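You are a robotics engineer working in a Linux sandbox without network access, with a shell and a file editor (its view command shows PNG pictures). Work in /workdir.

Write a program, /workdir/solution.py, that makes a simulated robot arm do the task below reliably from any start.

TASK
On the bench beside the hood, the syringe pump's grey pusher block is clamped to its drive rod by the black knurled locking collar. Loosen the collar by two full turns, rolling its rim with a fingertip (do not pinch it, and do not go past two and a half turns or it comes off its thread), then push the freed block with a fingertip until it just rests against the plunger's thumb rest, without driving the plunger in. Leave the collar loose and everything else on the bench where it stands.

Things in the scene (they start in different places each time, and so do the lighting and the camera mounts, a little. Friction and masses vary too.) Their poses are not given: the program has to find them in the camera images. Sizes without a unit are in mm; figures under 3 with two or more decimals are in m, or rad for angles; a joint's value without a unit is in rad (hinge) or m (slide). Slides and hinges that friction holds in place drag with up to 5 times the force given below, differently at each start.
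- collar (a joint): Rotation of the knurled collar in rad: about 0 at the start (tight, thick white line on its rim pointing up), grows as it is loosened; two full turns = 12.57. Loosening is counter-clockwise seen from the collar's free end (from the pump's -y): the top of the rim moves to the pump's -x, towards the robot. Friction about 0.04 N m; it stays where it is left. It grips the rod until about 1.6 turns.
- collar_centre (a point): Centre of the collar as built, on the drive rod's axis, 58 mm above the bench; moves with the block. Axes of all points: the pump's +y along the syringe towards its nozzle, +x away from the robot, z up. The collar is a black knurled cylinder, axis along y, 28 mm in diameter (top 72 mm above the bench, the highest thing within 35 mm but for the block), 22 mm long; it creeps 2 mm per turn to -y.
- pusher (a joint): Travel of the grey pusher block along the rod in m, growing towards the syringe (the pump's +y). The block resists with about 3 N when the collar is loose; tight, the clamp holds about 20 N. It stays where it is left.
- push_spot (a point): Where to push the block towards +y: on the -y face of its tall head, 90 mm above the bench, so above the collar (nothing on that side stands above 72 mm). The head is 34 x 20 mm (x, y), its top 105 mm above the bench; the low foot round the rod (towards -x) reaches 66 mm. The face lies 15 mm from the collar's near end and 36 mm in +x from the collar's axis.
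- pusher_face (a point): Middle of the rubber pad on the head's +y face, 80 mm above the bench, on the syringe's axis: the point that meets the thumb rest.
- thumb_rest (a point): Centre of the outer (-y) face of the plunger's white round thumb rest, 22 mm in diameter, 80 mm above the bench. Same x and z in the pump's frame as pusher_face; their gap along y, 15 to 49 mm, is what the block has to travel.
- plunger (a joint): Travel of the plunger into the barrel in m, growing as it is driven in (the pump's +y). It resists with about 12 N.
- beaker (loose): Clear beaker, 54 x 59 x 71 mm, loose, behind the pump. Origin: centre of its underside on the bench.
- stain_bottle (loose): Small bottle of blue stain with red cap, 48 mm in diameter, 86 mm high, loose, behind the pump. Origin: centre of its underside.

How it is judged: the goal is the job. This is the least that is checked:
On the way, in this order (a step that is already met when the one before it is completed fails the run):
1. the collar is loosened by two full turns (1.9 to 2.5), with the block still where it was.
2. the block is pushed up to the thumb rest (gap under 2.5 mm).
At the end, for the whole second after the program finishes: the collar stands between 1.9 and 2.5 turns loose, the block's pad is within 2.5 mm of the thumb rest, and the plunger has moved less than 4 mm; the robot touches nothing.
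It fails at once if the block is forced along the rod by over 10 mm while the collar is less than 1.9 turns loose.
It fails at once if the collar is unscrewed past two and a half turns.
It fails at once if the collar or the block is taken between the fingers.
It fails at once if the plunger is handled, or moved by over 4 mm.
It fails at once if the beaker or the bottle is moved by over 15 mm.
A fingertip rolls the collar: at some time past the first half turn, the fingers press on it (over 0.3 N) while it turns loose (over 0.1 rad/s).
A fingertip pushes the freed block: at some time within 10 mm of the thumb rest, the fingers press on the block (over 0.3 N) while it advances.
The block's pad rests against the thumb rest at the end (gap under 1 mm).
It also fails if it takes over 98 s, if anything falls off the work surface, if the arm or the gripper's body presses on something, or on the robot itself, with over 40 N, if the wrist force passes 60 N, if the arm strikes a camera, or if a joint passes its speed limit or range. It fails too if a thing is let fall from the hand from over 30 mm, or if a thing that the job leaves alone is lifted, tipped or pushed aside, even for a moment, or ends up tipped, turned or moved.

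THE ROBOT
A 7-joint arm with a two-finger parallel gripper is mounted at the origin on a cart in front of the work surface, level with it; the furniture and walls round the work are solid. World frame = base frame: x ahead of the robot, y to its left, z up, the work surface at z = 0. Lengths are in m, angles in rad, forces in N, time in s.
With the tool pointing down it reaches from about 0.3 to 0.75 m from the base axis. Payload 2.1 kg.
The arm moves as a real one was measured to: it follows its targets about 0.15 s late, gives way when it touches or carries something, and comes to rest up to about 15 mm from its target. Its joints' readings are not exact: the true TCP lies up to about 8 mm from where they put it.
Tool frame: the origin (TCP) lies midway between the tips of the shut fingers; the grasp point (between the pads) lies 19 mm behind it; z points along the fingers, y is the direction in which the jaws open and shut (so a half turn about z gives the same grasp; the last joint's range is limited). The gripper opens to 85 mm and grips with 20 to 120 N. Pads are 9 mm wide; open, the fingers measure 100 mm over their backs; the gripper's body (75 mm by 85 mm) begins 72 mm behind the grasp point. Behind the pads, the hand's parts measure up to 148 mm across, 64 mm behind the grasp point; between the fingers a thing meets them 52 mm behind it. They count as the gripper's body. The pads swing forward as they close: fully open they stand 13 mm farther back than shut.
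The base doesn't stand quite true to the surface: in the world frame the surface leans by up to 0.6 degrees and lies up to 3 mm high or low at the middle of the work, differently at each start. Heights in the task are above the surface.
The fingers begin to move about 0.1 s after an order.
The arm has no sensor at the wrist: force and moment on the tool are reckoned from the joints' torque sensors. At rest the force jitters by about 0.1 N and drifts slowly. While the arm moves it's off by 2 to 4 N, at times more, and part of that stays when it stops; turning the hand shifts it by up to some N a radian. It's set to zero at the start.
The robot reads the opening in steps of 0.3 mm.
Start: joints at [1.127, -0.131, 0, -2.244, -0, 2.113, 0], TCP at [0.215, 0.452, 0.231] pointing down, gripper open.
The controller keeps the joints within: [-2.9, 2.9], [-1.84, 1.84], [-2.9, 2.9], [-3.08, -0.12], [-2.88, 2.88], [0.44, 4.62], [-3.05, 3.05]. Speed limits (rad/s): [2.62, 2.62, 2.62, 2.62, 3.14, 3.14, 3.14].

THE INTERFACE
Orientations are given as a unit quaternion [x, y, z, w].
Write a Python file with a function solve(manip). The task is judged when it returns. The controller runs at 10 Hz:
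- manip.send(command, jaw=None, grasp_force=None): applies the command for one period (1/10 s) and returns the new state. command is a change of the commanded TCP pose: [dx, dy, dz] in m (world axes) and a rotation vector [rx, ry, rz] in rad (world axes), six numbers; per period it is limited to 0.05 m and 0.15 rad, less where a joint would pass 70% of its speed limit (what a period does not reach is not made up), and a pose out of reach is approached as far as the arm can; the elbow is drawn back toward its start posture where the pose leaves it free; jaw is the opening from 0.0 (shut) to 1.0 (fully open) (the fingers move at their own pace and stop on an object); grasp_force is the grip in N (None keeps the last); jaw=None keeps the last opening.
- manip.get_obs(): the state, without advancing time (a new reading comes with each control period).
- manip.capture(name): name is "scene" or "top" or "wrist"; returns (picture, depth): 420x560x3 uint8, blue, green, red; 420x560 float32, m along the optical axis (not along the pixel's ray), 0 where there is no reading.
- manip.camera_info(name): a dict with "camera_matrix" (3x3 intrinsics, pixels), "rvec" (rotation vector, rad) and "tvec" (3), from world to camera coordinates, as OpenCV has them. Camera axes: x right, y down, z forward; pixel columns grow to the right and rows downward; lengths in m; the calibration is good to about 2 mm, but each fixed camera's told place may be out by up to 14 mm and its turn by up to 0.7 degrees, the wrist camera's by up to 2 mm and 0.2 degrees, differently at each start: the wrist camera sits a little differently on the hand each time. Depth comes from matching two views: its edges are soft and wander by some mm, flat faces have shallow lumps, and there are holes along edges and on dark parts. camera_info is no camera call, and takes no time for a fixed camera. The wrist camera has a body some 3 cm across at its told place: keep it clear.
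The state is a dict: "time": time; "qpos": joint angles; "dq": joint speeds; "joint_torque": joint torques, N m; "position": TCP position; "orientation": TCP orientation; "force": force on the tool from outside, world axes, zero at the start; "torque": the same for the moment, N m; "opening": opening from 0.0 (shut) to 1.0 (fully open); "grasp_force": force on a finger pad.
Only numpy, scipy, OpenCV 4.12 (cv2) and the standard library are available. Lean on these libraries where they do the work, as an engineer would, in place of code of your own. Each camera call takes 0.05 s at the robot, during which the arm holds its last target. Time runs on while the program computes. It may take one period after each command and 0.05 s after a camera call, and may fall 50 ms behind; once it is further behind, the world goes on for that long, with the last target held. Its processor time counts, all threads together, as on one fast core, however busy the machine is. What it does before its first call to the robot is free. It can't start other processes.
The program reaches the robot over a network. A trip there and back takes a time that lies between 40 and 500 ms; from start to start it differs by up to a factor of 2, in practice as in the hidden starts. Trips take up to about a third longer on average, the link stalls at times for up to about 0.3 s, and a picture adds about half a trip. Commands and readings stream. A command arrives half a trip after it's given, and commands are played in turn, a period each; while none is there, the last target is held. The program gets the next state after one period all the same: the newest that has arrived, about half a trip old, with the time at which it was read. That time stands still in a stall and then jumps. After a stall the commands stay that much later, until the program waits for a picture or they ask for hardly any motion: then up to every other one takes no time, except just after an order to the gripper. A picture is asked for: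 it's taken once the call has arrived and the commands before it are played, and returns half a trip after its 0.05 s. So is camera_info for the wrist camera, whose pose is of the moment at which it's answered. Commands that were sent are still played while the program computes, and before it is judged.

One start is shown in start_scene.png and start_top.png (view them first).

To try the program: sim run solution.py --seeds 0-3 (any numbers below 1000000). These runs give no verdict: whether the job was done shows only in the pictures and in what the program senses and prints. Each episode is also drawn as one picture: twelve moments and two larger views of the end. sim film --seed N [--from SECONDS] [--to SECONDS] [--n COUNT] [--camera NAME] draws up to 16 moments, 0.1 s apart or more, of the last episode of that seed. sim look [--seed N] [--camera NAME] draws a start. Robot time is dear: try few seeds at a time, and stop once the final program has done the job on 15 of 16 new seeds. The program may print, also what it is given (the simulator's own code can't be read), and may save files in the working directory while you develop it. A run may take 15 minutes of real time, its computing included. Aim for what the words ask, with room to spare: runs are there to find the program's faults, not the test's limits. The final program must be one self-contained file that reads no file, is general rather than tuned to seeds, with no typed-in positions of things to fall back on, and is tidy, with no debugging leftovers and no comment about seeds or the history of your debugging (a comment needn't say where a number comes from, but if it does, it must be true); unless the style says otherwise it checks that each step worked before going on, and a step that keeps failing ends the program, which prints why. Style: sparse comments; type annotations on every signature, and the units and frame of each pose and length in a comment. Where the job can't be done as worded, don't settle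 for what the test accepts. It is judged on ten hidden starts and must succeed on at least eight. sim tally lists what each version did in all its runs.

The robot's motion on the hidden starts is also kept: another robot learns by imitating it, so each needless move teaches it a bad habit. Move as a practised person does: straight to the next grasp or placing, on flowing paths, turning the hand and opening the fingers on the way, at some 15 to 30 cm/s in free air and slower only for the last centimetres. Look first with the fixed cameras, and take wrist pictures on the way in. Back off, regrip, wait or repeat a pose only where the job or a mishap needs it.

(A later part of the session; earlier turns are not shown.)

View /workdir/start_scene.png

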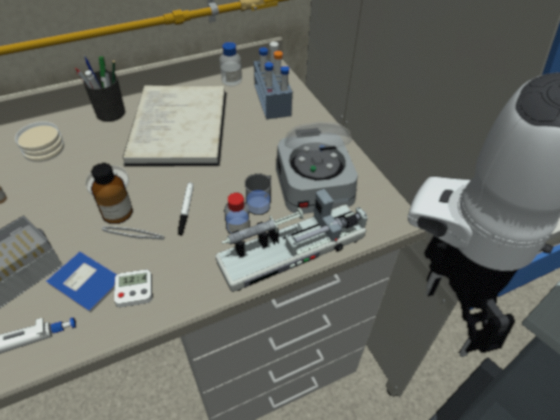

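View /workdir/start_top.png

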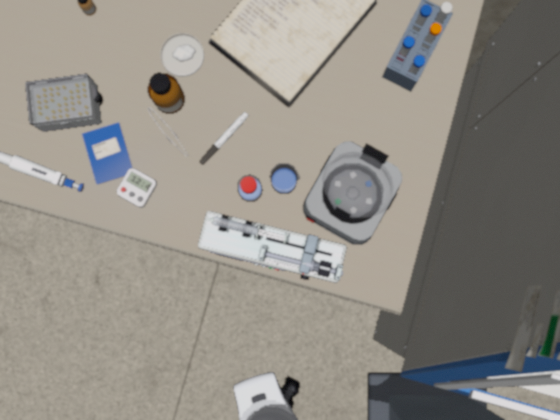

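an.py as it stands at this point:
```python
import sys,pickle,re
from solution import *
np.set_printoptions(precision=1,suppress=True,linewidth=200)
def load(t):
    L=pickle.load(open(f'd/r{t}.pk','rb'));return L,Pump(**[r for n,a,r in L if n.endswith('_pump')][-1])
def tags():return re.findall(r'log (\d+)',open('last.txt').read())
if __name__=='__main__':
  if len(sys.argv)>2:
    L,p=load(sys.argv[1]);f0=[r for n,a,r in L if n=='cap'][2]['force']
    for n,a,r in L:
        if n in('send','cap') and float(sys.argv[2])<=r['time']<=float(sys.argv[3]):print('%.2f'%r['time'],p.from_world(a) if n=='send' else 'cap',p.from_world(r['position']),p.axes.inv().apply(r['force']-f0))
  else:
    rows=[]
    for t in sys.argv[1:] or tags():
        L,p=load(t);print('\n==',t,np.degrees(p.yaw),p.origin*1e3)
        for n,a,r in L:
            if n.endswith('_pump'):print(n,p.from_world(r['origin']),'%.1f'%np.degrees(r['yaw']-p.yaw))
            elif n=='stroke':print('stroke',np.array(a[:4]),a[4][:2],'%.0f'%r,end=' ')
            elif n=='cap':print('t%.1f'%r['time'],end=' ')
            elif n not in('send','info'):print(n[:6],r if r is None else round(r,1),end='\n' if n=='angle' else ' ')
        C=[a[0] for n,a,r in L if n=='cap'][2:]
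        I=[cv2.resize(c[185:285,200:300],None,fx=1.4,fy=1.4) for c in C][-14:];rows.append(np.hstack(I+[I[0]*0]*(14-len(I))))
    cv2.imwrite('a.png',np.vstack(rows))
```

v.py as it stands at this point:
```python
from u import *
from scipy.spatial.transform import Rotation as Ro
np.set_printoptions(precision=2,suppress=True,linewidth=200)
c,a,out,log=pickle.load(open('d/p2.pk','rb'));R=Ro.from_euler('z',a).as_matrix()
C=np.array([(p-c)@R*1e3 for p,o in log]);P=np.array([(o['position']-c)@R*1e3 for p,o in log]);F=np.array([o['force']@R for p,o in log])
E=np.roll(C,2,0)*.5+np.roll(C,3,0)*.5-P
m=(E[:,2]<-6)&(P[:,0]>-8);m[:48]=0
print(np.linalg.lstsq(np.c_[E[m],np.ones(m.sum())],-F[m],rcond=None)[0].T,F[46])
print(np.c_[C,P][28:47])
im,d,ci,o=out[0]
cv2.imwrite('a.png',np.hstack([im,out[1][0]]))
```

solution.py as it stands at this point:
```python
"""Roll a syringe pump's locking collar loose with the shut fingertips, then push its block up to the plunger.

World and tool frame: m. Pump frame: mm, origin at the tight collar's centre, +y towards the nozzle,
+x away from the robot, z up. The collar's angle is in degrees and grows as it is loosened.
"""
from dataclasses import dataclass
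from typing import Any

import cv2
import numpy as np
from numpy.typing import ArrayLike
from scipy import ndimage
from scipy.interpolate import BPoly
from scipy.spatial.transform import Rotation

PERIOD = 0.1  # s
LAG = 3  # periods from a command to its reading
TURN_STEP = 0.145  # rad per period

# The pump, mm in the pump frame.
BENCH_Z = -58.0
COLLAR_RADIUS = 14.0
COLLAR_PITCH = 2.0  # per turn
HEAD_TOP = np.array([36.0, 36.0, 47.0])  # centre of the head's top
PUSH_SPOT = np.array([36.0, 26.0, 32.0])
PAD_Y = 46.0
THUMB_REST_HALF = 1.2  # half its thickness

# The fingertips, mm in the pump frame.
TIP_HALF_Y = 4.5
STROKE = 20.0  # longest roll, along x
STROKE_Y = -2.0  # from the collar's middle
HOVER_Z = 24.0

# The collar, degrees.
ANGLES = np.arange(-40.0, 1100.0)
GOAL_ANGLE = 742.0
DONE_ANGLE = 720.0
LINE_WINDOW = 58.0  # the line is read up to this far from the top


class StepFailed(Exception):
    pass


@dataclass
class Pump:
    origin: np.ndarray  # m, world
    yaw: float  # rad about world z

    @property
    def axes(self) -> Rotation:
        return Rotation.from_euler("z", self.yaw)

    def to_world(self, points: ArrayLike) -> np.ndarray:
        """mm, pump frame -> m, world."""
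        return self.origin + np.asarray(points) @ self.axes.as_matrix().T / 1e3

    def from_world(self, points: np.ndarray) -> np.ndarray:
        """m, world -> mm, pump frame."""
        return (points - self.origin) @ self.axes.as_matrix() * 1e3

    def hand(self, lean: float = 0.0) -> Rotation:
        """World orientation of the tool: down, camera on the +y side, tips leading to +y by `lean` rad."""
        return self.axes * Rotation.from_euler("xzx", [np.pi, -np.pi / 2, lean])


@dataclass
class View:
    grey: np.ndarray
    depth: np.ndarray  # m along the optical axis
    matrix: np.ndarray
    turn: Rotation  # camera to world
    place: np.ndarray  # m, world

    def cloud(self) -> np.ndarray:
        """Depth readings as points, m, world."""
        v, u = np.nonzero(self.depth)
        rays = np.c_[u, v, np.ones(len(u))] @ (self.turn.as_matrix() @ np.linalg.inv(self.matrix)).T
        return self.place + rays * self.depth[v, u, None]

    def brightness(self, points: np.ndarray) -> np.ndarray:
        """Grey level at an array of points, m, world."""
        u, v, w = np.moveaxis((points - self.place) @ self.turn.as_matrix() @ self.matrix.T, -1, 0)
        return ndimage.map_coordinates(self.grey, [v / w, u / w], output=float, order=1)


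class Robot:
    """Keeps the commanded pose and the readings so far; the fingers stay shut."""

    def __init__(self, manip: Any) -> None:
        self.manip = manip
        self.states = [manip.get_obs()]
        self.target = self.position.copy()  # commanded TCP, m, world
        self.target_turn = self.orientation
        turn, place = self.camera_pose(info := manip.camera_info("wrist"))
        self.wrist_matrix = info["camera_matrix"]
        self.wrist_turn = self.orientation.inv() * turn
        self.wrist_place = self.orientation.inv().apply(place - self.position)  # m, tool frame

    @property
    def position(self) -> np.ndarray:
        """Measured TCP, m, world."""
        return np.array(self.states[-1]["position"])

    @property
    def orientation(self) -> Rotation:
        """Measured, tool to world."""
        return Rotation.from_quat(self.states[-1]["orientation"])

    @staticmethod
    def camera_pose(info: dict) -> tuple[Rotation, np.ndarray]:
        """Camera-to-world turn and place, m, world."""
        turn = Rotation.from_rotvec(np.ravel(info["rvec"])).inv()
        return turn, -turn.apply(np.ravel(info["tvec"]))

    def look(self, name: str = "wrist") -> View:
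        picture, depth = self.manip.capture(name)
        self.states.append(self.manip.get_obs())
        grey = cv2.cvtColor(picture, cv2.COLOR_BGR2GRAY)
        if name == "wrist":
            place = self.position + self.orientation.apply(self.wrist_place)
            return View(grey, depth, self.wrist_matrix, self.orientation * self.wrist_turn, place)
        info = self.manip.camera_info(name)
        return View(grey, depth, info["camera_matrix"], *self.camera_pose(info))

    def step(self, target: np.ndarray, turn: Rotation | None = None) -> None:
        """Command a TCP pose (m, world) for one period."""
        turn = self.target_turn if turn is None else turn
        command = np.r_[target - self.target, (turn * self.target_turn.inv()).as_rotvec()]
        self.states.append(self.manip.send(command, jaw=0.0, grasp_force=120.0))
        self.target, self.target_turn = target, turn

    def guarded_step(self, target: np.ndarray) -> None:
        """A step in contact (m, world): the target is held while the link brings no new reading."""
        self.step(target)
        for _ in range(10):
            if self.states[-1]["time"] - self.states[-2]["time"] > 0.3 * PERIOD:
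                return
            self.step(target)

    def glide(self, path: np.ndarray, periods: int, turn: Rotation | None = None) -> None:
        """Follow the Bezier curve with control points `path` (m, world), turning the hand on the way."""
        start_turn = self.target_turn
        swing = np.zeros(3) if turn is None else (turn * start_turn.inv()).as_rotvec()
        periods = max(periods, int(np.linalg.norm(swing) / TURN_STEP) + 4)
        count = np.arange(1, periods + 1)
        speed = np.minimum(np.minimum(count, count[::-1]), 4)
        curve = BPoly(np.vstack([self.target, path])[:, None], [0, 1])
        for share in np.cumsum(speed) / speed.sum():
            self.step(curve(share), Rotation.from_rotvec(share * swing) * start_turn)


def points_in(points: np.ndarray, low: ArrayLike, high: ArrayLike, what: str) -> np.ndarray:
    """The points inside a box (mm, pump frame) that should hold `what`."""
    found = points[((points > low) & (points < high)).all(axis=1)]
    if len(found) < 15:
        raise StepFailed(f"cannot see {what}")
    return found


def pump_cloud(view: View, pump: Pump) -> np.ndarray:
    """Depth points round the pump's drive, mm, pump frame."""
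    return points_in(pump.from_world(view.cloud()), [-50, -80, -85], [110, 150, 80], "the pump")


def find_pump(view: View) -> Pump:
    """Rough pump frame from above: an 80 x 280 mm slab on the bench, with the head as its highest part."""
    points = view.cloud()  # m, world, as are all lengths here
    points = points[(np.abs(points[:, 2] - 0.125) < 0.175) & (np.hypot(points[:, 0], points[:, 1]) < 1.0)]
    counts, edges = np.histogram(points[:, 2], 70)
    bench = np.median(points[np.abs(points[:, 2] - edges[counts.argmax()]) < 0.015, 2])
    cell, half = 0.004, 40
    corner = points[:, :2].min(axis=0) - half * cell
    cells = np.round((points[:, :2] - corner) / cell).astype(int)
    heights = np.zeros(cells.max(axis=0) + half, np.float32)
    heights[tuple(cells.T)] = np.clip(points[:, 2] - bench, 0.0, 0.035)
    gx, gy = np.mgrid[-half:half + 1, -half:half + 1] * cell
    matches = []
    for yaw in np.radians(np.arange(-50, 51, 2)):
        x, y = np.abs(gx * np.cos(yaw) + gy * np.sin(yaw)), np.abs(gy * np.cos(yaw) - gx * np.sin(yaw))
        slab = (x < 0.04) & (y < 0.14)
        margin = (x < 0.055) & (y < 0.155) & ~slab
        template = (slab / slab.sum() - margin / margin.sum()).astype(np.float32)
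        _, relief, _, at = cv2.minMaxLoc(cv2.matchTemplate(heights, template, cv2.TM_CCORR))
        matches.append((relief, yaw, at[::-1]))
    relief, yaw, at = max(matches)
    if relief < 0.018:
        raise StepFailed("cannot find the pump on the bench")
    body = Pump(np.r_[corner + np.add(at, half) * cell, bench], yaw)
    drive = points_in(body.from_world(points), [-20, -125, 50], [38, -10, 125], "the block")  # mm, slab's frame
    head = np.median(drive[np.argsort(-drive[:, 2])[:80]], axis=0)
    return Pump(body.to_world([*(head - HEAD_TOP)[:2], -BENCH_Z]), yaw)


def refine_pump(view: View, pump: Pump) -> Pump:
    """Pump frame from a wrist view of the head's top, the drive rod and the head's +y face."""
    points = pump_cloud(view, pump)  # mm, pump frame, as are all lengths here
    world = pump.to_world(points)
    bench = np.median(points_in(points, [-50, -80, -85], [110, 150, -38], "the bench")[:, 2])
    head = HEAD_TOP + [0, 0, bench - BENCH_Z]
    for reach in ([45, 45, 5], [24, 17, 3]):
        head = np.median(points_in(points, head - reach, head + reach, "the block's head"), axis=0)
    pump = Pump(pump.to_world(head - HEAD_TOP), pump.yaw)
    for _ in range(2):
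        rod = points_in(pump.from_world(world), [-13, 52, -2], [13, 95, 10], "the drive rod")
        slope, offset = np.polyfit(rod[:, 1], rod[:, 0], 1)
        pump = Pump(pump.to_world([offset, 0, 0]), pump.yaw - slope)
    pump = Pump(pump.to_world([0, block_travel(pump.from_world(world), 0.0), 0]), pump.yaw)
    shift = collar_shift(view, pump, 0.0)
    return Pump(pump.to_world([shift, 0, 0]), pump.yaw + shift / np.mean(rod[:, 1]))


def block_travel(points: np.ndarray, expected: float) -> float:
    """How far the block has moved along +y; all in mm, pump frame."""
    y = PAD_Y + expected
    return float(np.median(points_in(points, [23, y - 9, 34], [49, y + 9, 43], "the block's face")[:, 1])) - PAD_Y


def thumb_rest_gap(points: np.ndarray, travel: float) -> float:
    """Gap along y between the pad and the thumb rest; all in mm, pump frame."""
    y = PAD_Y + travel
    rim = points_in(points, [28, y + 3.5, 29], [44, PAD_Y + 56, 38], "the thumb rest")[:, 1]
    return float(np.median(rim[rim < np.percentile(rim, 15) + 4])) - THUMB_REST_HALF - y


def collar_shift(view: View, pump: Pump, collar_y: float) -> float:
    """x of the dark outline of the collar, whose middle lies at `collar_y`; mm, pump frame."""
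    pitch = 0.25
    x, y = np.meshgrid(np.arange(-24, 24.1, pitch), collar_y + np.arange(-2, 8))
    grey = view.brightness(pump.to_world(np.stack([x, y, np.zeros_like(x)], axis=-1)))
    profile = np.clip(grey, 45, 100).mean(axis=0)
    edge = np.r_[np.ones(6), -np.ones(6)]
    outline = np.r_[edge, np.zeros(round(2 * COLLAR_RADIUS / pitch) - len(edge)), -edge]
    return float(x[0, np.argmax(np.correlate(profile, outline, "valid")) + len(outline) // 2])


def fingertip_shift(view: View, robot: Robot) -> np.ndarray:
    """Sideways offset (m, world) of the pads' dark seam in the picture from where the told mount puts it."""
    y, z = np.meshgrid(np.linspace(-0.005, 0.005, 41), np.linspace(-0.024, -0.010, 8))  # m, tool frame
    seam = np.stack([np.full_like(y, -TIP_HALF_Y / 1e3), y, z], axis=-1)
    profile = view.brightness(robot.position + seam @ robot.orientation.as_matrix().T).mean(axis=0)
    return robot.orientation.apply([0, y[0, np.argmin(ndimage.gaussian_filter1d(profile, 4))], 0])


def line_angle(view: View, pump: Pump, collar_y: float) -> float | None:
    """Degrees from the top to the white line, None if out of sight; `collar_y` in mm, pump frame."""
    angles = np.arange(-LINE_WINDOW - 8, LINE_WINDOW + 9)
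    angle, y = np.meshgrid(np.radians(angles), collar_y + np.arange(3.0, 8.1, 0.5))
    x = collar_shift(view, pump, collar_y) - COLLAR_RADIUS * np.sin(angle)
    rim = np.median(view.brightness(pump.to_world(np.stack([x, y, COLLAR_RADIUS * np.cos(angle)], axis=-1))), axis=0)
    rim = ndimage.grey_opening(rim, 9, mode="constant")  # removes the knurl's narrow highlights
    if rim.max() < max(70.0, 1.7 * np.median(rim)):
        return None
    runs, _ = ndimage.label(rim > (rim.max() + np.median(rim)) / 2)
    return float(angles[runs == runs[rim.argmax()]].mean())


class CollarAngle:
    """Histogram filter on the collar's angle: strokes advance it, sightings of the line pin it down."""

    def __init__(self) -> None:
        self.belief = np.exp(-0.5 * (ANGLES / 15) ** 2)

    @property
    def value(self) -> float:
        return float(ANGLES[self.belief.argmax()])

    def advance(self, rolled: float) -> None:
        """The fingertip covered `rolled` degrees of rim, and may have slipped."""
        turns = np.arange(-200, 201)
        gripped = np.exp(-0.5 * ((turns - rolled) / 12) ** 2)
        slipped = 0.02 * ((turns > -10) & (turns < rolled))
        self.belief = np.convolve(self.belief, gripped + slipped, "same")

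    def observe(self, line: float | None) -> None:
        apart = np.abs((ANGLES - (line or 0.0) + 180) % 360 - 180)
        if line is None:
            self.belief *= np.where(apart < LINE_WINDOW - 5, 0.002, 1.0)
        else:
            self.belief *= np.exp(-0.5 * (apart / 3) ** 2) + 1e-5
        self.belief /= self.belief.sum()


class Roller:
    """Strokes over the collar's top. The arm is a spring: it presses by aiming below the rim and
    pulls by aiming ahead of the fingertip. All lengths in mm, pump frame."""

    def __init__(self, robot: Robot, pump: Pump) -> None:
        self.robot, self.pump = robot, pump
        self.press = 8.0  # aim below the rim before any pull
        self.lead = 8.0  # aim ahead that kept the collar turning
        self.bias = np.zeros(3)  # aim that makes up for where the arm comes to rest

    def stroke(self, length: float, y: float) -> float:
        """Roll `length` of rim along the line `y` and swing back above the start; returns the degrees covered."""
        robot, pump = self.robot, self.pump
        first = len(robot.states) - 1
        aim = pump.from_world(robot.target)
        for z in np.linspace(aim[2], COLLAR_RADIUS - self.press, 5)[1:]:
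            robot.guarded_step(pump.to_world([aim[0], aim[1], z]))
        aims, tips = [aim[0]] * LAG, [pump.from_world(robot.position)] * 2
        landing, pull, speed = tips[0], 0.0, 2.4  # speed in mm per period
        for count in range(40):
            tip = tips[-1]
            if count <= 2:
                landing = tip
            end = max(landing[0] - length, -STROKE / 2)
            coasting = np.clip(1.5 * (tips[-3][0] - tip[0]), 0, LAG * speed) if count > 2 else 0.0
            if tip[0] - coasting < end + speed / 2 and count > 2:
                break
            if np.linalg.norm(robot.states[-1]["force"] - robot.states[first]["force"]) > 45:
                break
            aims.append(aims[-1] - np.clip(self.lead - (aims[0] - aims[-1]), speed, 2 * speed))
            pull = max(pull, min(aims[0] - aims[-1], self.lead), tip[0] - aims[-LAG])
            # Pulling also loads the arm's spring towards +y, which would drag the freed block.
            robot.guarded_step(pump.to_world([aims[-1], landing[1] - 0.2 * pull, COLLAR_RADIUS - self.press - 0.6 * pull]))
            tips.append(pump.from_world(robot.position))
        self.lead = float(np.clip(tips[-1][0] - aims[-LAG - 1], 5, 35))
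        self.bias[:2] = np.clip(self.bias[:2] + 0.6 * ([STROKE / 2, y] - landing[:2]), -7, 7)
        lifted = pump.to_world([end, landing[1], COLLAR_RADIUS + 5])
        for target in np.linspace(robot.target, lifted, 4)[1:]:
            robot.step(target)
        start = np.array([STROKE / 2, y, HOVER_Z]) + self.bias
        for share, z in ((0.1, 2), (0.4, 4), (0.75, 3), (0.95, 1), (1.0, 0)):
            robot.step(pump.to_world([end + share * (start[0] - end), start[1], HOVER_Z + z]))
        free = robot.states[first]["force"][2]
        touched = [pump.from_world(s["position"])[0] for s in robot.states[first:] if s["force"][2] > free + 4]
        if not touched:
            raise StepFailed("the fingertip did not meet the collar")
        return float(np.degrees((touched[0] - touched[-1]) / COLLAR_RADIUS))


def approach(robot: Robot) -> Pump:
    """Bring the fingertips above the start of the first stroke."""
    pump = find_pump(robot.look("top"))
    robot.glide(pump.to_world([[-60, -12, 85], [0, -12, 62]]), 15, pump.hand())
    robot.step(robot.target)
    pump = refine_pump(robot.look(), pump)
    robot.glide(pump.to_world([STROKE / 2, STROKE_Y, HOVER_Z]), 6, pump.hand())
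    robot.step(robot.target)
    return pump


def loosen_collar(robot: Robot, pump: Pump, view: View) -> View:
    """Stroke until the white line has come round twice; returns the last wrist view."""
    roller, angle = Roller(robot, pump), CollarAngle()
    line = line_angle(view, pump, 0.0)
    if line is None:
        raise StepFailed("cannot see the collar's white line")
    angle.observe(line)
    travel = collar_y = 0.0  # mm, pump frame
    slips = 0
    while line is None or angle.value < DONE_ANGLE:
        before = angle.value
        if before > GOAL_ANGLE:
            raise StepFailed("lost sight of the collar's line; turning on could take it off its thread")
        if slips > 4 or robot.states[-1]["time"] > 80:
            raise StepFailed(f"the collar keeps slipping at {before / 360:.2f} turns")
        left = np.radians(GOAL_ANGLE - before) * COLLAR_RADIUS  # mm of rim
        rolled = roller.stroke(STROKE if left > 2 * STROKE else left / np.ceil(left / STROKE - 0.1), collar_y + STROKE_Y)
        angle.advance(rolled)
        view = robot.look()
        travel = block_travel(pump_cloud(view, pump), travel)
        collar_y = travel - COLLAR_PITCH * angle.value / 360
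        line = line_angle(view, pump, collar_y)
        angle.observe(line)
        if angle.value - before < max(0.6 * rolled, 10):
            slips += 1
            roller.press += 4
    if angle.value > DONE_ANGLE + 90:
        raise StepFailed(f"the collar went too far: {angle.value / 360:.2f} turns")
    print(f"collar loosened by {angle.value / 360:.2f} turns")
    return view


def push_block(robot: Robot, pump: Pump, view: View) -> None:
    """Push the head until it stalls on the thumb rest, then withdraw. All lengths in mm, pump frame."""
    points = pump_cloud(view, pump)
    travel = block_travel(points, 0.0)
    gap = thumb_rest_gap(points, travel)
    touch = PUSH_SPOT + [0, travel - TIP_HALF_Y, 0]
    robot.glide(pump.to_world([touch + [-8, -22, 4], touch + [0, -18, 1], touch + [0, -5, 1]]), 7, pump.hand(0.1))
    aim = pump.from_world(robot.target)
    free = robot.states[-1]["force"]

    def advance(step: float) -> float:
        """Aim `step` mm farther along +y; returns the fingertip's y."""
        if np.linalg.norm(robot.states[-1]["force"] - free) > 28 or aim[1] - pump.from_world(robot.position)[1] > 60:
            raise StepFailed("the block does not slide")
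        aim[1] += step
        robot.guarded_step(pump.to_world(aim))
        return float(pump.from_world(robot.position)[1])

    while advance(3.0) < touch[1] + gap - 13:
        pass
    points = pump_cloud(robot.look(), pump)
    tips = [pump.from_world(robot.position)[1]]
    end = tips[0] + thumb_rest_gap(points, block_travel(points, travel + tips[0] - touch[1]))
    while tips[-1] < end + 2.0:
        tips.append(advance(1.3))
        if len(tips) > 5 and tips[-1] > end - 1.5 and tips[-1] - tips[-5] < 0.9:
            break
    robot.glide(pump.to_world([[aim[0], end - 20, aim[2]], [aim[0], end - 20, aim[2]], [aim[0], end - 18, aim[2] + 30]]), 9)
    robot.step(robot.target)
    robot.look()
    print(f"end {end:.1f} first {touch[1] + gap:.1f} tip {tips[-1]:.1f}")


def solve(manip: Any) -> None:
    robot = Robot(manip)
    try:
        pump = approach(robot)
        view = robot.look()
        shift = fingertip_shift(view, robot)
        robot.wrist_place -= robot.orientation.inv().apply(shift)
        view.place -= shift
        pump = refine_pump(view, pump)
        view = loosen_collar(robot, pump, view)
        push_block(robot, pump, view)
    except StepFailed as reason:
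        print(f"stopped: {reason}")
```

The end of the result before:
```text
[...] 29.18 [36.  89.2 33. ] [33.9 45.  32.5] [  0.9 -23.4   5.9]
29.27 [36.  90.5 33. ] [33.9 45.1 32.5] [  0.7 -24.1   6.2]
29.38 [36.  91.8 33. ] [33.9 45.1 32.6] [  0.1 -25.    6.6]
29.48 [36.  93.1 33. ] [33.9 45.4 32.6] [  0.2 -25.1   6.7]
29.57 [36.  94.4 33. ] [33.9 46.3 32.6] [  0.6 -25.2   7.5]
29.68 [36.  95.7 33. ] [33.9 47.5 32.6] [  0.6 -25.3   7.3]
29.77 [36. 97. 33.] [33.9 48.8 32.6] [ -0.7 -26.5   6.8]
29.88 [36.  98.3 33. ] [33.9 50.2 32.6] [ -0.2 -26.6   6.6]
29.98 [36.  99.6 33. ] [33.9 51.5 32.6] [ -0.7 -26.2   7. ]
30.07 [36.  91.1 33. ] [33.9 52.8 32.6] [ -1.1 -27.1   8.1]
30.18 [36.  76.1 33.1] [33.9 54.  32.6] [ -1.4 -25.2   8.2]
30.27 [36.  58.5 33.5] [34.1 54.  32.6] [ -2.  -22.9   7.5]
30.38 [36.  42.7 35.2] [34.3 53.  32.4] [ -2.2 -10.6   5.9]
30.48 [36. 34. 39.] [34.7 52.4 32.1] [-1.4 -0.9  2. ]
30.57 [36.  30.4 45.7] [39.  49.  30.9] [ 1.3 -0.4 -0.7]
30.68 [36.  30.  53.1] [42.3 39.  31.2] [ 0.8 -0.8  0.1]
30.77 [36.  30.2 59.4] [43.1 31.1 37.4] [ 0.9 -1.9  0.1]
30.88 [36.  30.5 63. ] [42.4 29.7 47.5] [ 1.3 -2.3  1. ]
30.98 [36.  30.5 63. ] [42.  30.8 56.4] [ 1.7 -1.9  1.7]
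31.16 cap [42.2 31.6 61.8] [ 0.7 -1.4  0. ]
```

```bash
cd /workdir; cat > ed.py <<'E'
s=open('solution.py').read()
def sub(a,b,new):
    global s
    i=s.index(a);j=s.index(b,i) if b else len(s);s=s[:i]+new+s[j:]
s=s.replace("from scipy import ndimage\n","from scipy import ndimage, signal\n")
sub("STROKE = 20","# The collar, degrees",'''STROKE_START = 5.5  # x; farther out only the tips' edge meets the rim, and slides off
STROKE_END = -8.5
HOVER_Z = 23.0

''')
s=s.replace("GOAL_ANGLE = 742.0","GOAL_ANGLE = 738.0").replace("LINE_WINDOW = 58.0  # the line is read up to","LINE_WINDOW = 48.0  # the line is in plain sight up to")
s=s.replace("    profile = np.clip(grey, 45, 100).mean(axis=0)\n","    black = np.median(grey[np.abs(x) < 10])\n    profile = np.clip(grey, 1.2 * black, 2.6 * black).mean(axis=0)\n")
s=s.replace("np.arange(-LINE_WINDOW - 8, LINE_WINDOW + 9)","np.arange(-LINE_WINDOW - 18, LINE_WINDOW + 19)")
sub("    rim = ndimage.grey_opening","class CollarAngle",'''    peaks, shape = signal.find_peaks(rim, prominence=1.1 * np.median(rim), width=(8, 28))
    if not len(peaks):
        return None
    best = shape["prominences"].argmax()
    return float(angles[0] + (shape["left_ips"][best] + shape["right_ips"][best]) / 2)


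''')
s=s.replace("apart < LINE_WINDOW - 5","apart < LINE_WINDOW").replace("(turns - rolled) / 12","(turns - rolled) / 9")
sub("def thumb_rest_gap","def collar_shift",'''def thumb_rest_y(points: np.ndarray) -> float:
    """y of the thumb rest's outer face, while the block stands clear of it; all in mm, pump frame."""
    rim = points_in(points, [28, PAD_Y + 9, 29], [44, PAD_Y + 56, 38], "the thumb rest")[:, 1]
    return float(np.median(rim[rim < np.percentile(rim, 15) + 4])) - THUMB_REST_HALF


''')
sub("class Roller",None,'''class Roller:
    """Strokes over the collar's top. The arm is a spring: it presses by aiming below the rim and
    pulls by aiming ahead of the fingertip. All lengths in mm, pump frame."""

    def __init__(self, robot: Robot, pump: Pump) -> None:
        self.robot, self.pump = robot, pump
        self.press = 7.0  # aim below the rim on landing
        self.lead = 8.0  # pull that can be taken up quickly, before the collar starts to turn
        self.bias = 0.0  # aim along x that makes up for where the arm comes to rest

    def roll(self, start: float) -> float:
        """Land at x = `start`, roll to the stroke's end and lift off; returns the degrees of rim covered."""
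        robot, pump = self.robot, self.pump
        first = len(robot.states) - 1
        hover = pump.from_world(robot.target)
        for aim in np.linspace(hover, [start + self.bias, hover[1], COLLAR_RADIUS - self.press], 5)[1:]:
            robot.guarded_step(pump.to_world(aim))
        pull, tips = 0.0, [pump.from_world(robot.position)]
        while pull < 45:
            pull += np.clip(self.lead - pull, 1.5, 4.5)
            depth = self.press + 0.55 * max(pull - 6, 0)
            # Pulling also loads the arm towards +y, which would drag the freed block along.
            robot.guarded_step(pump.to_world([aim[0] - pull, tips[-1][1] - 0.2 * pull, COLLAR_RADIUS - depth]))
            tips.append(pump.from_world(robot.position))
            x, speed = tips[-1][0], tips[-1][0] - tips[-2][0]
            if len(tips) > LAG and (x + LAG * speed < STROKE_END + 1.5 or x > STROKE_START + 4):
                break
        self.lead = max(pull - 7, 5)
        self.bias = float(np.clip(self.bias + 0.6 * (start - tips[2][0]), -6, 6))
        for x, z in ((STROKE_END - 0.2 * pull, COLLAR_RADIUS), (STROKE_END, HOVER_Z), (STROKE_END + 2, HOVER_Z + 1)):
            robot.step(pump.to_world([x, tips[-1][1], z]))
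        robot.guarded_step(pump.to_world([STROKE_END + 5, hover[1], HOVER_Z + 1]))
        free = robot.states[first]["force"][2]
        touched = [pump.from_world(s["position"])[0] for s in robot.states[first:] if s["force"][2] > free + 4]
        if not touched:
            raise StepFailed("the fingertip did not meet the collar")
        return float(np.degrees((tips[2][0] - min(touched)) / COLLAR_RADIUS))

    def swing_back(self, start: float, y: float) -> None:
        """Move to above the next landing place, (`start`, `y`)."""
        goal = self.pump.to_world([start + self.bias, y, HOVER_Z])
        for share in (0.45, 0.7, 1.0):
            self.robot.step(self.robot.target + share * (goal - self.robot.target))


def stroke_start(angle: float) -> float:
    """Landing x (mm, pump frame) for a collar at `angle`; the last strokes share what is left."""
    left, full = np.radians(GOAL_ANGLE - angle) * COLLAR_RADIUS, STROKE_START - STROKE_END
    return STROKE_END + float(np.clip(left if left < full + 2 else left / 2, 5, full))


def approach(robot: Robot) -> tuple[Pump, View]:
    """Bring the fingertips above the first landing place; returns the pump's frame and the view from there."""
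    pump = find_pump(robot.look("top"))
    robot.glide(pump.to_world([[-60, -12, 85], [0, -12, 62]]), 15, pump.hand())  # mm, pump frame
    robot.step(robot.target)
    pump = refine_pump(robot.look(), pump)
    robot.glide(pump.to_world([STROKE_START - 1, 3, HOVER_Z]), 6, pump.hand())  # the arm drifts to -y as it sinks
    robot.step(robot.target)
    view = robot.look()
    shift = fingertip_shift(view, robot)
    robot.wrist_place -= robot.orientation.inv().apply(shift)
    view.place -= shift
    return refine_pump(view, pump), view


def loosen_collar(robot: Robot, pump: Pump, view: View) -> tuple[float, float]:
    """Stroke until the white line has come round twice.
    Returns the y of the pad and of the thumb rest as seen meanwhile, mm, pump frame."""
    roller, angle = Roller(robot, pump), CollarAngle()
    line = line_angle(view, pump, 0.0)
    if line is None:
        raise StepFailed("cannot see the collar's white line")
    angle.observe(line)
    travel, thumb_rest, slips = 0.0, [], 0
    while angle.value < DONE_ANGLE:
        before = angle.value
        if slips > 3 or robot.states[-1]["time"] > 84:
            raise StepFailed(f"the collar will not roll on from {before / 360:.2f} turns")
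        rolled = roller.roll(stroke_start(before))
        angle.advance(rolled)
        creep = -COLLAR_PITCH * angle.value / 360
        roller.swing_back(stroke_start(angle.value) if angle.value < DONE_ANGLE else STROKE_START, travel + creep)
        view = robot.look()
        points = pump_cloud(view, pump)
        travel = block_travel(points, travel)
        thumb_rest.append(thumb_rest_y(points))
        angle.observe(line_angle(view, pump, travel + creep))
        if angle.value - before < 0.5 * rolled:
            roller.press += 3
        slips = slips + 1 if angle.value - before < 15 else 0
    if angle.value > DONE_ANGLE + 120:
        raise StepFailed(f"the collar went too far: {angle.value / 360:.2f} turns")
    print(f"collar loosened by {angle.value / 360:.2f} turns")
    return PAD_Y + travel, float(np.median(thumb_rest))


def push_until_stall(robot: Robot, pump: Pump, end: float) -> None:
    """Push along +y until the fingertip stalls near y = `end`. All lengths in mm, pump frame.
    The stall shows after a few N more than sliding takes, well short of what moves the plunger."""
    aim, tips = pump.from_world(robot.target), [pump.from_world(robot.position)[1]]
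    while not (len(tips) > 4 and tips[-1] > end - 4.5 and tips[-1] - tips[-5] < 0.45):
        if tips[-1] > end + 3.5:
            raise StepFailed("the block met no resistance where the thumb rest should be")
        if aim[1] - tips[-1] > 55:
            raise StepFailed("the block does not slide")
        aim[1] += np.interp(end - tips[-1], [11, 21], [1.2, 4.0])
        robot.guarded_step(pump.to_world(aim))
        tips.append(pump.from_world(robot.position)[1])


def push_block(robot: Robot, pump: Pump, pad: float, thumb_rest: float) -> None:
    """Bring the pad from y = `pad` to y = `thumb_rest` and withdraw. All lengths in mm, pump frame."""
    to_tip = PUSH_SPOT - [0, PAD_Y + TIP_HALF_Y, 0]
    end = to_tip + [0, thumb_rest, 0]
    for _ in range(2):
        touch = to_tip + [0, pad, 0]
        robot.glide(pump.to_world(touch + [[-8, -22, 4], [0, -16, 1], [1, -2, 1]]), 7, pump.hand(lean=0.1))
        push_until_stall(robot, pump, end[1])
        robot.step(pump.to_world(end))
        robot.glide(pump.to_world(end + [[0, -22, 0], [0, -20, 30]]), 7)
        robot.step(robot.target)
        pad = PAD_Y + block_travel(pump_cloud(robot.look(), pump), thumb_rest - PAD_Y)
        if pad > thumb_rest + 4:
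            raise StepFailed("the plunger has been driven in")
        if pad > thumb_rest - 2.5:
            print("the block rests against the thumb rest")
            return
    raise StepFailed(f"the block sticks {thumb_rest - pad:.1f} mm short of the thumb rest")


def solve(manip: Any) -> None:
    robot = Robot(manip)
    try:
        pump, view = approach(robot)
        pad, thumb_rest = loosen_collar(robot, pump, view)
        push_block(robot, pump, pad, thumb_rest)
    except StepFailed as reason:
        print(f"stopped: {reason}")
        robot.glide(robot.position + [[0, 0, 0], [0, 0, 0.04]], 8)  # m, world: unload and rise clear
''')
open('solution.py','w').write(s)
E
python3 ed.py; cat > v.py <<'E'
from an import *
for t in tags():
    L,p=load(t);print(t)
    for n,a,r in L:
        if n=='line_angle':
            v=View(**a[0]);print(r,line_angle(v,p,a[2]),collar_shift(v,p,a[2]),'%.1f'%thumb_rest_y(pump_cloud(v,p)))
    o=[r for n,a,r in L if n=='cap' and a[1] is not None and np.array_equal(a[1],v.depth)][0]
    R0=Rotation.from_quat(o['orientation']);(im,d),o2=[(a,r) for n,a,r in L if n=='cap'][-1];D=Rotation.from_quat(o2['orientation'])*R0.inv()
    w=View(im[...,1],d,v.matrix,D*v.turn,o2['position']+D.apply(v.place-o['position']))
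    e=max(p.from_world(r['position'])[1] for n,a,r in L[60:] if n=='send')-21.5
    if e>0:print('final',e,block_travel(pump_cloud(w,p),e))
E
python3 v.py
```

```text
66225
-3.5 -3.2893246375987815 0.0 88.4
None None 1.5 87.2
None None -1.25 87.3
59.0 None -1.25 87.1
7.0 6.853400220394278 0.25 87.1
None None 1.0 87.2
None None 0.25 87.3
None None 0.5 87.0
-51.0 -51.04526517522281 0.75 87.3
18.5 18.598790360068023 0.25 87.3
final 50.61231906294101 50.60331891765911
73169
-0.5 -0.5309684062055737 0.0 71.0
Traceback (most recent call last):
  File "/workdir/v.py", line 6, in <module>
    v=View(**a[0]);print(r,line_angle(v,p,a[2]),collar_shift(v,p,a[2]),'%.1f'%thumb_rest_y(pump_cloud(v,p)))
                                                                              ~~~~~~~~~~~~^^^^^^^^^^^^^^^^^
  File "/workdir/solution.py", line 222, in thumb_rest_y
    rim = points_in(points, [28, PAD_Y + 9, 29], [44, PAD_Y + 56, 38], "the thumb rest")[:, 1]
          ~~~~~~~~~^^^^^^^^^^^^^^^^^^^^^^^^^^^^^^^^^^^^^^^^^^^^^^^^^^^^^^^^^^^^^^^^^^^^^
  File "/workdir/solution.py", line 158, in points_in
    raise StepFailed(f"cannot see {what}")
solution.StepFailed: cannot see the thumb rest
```

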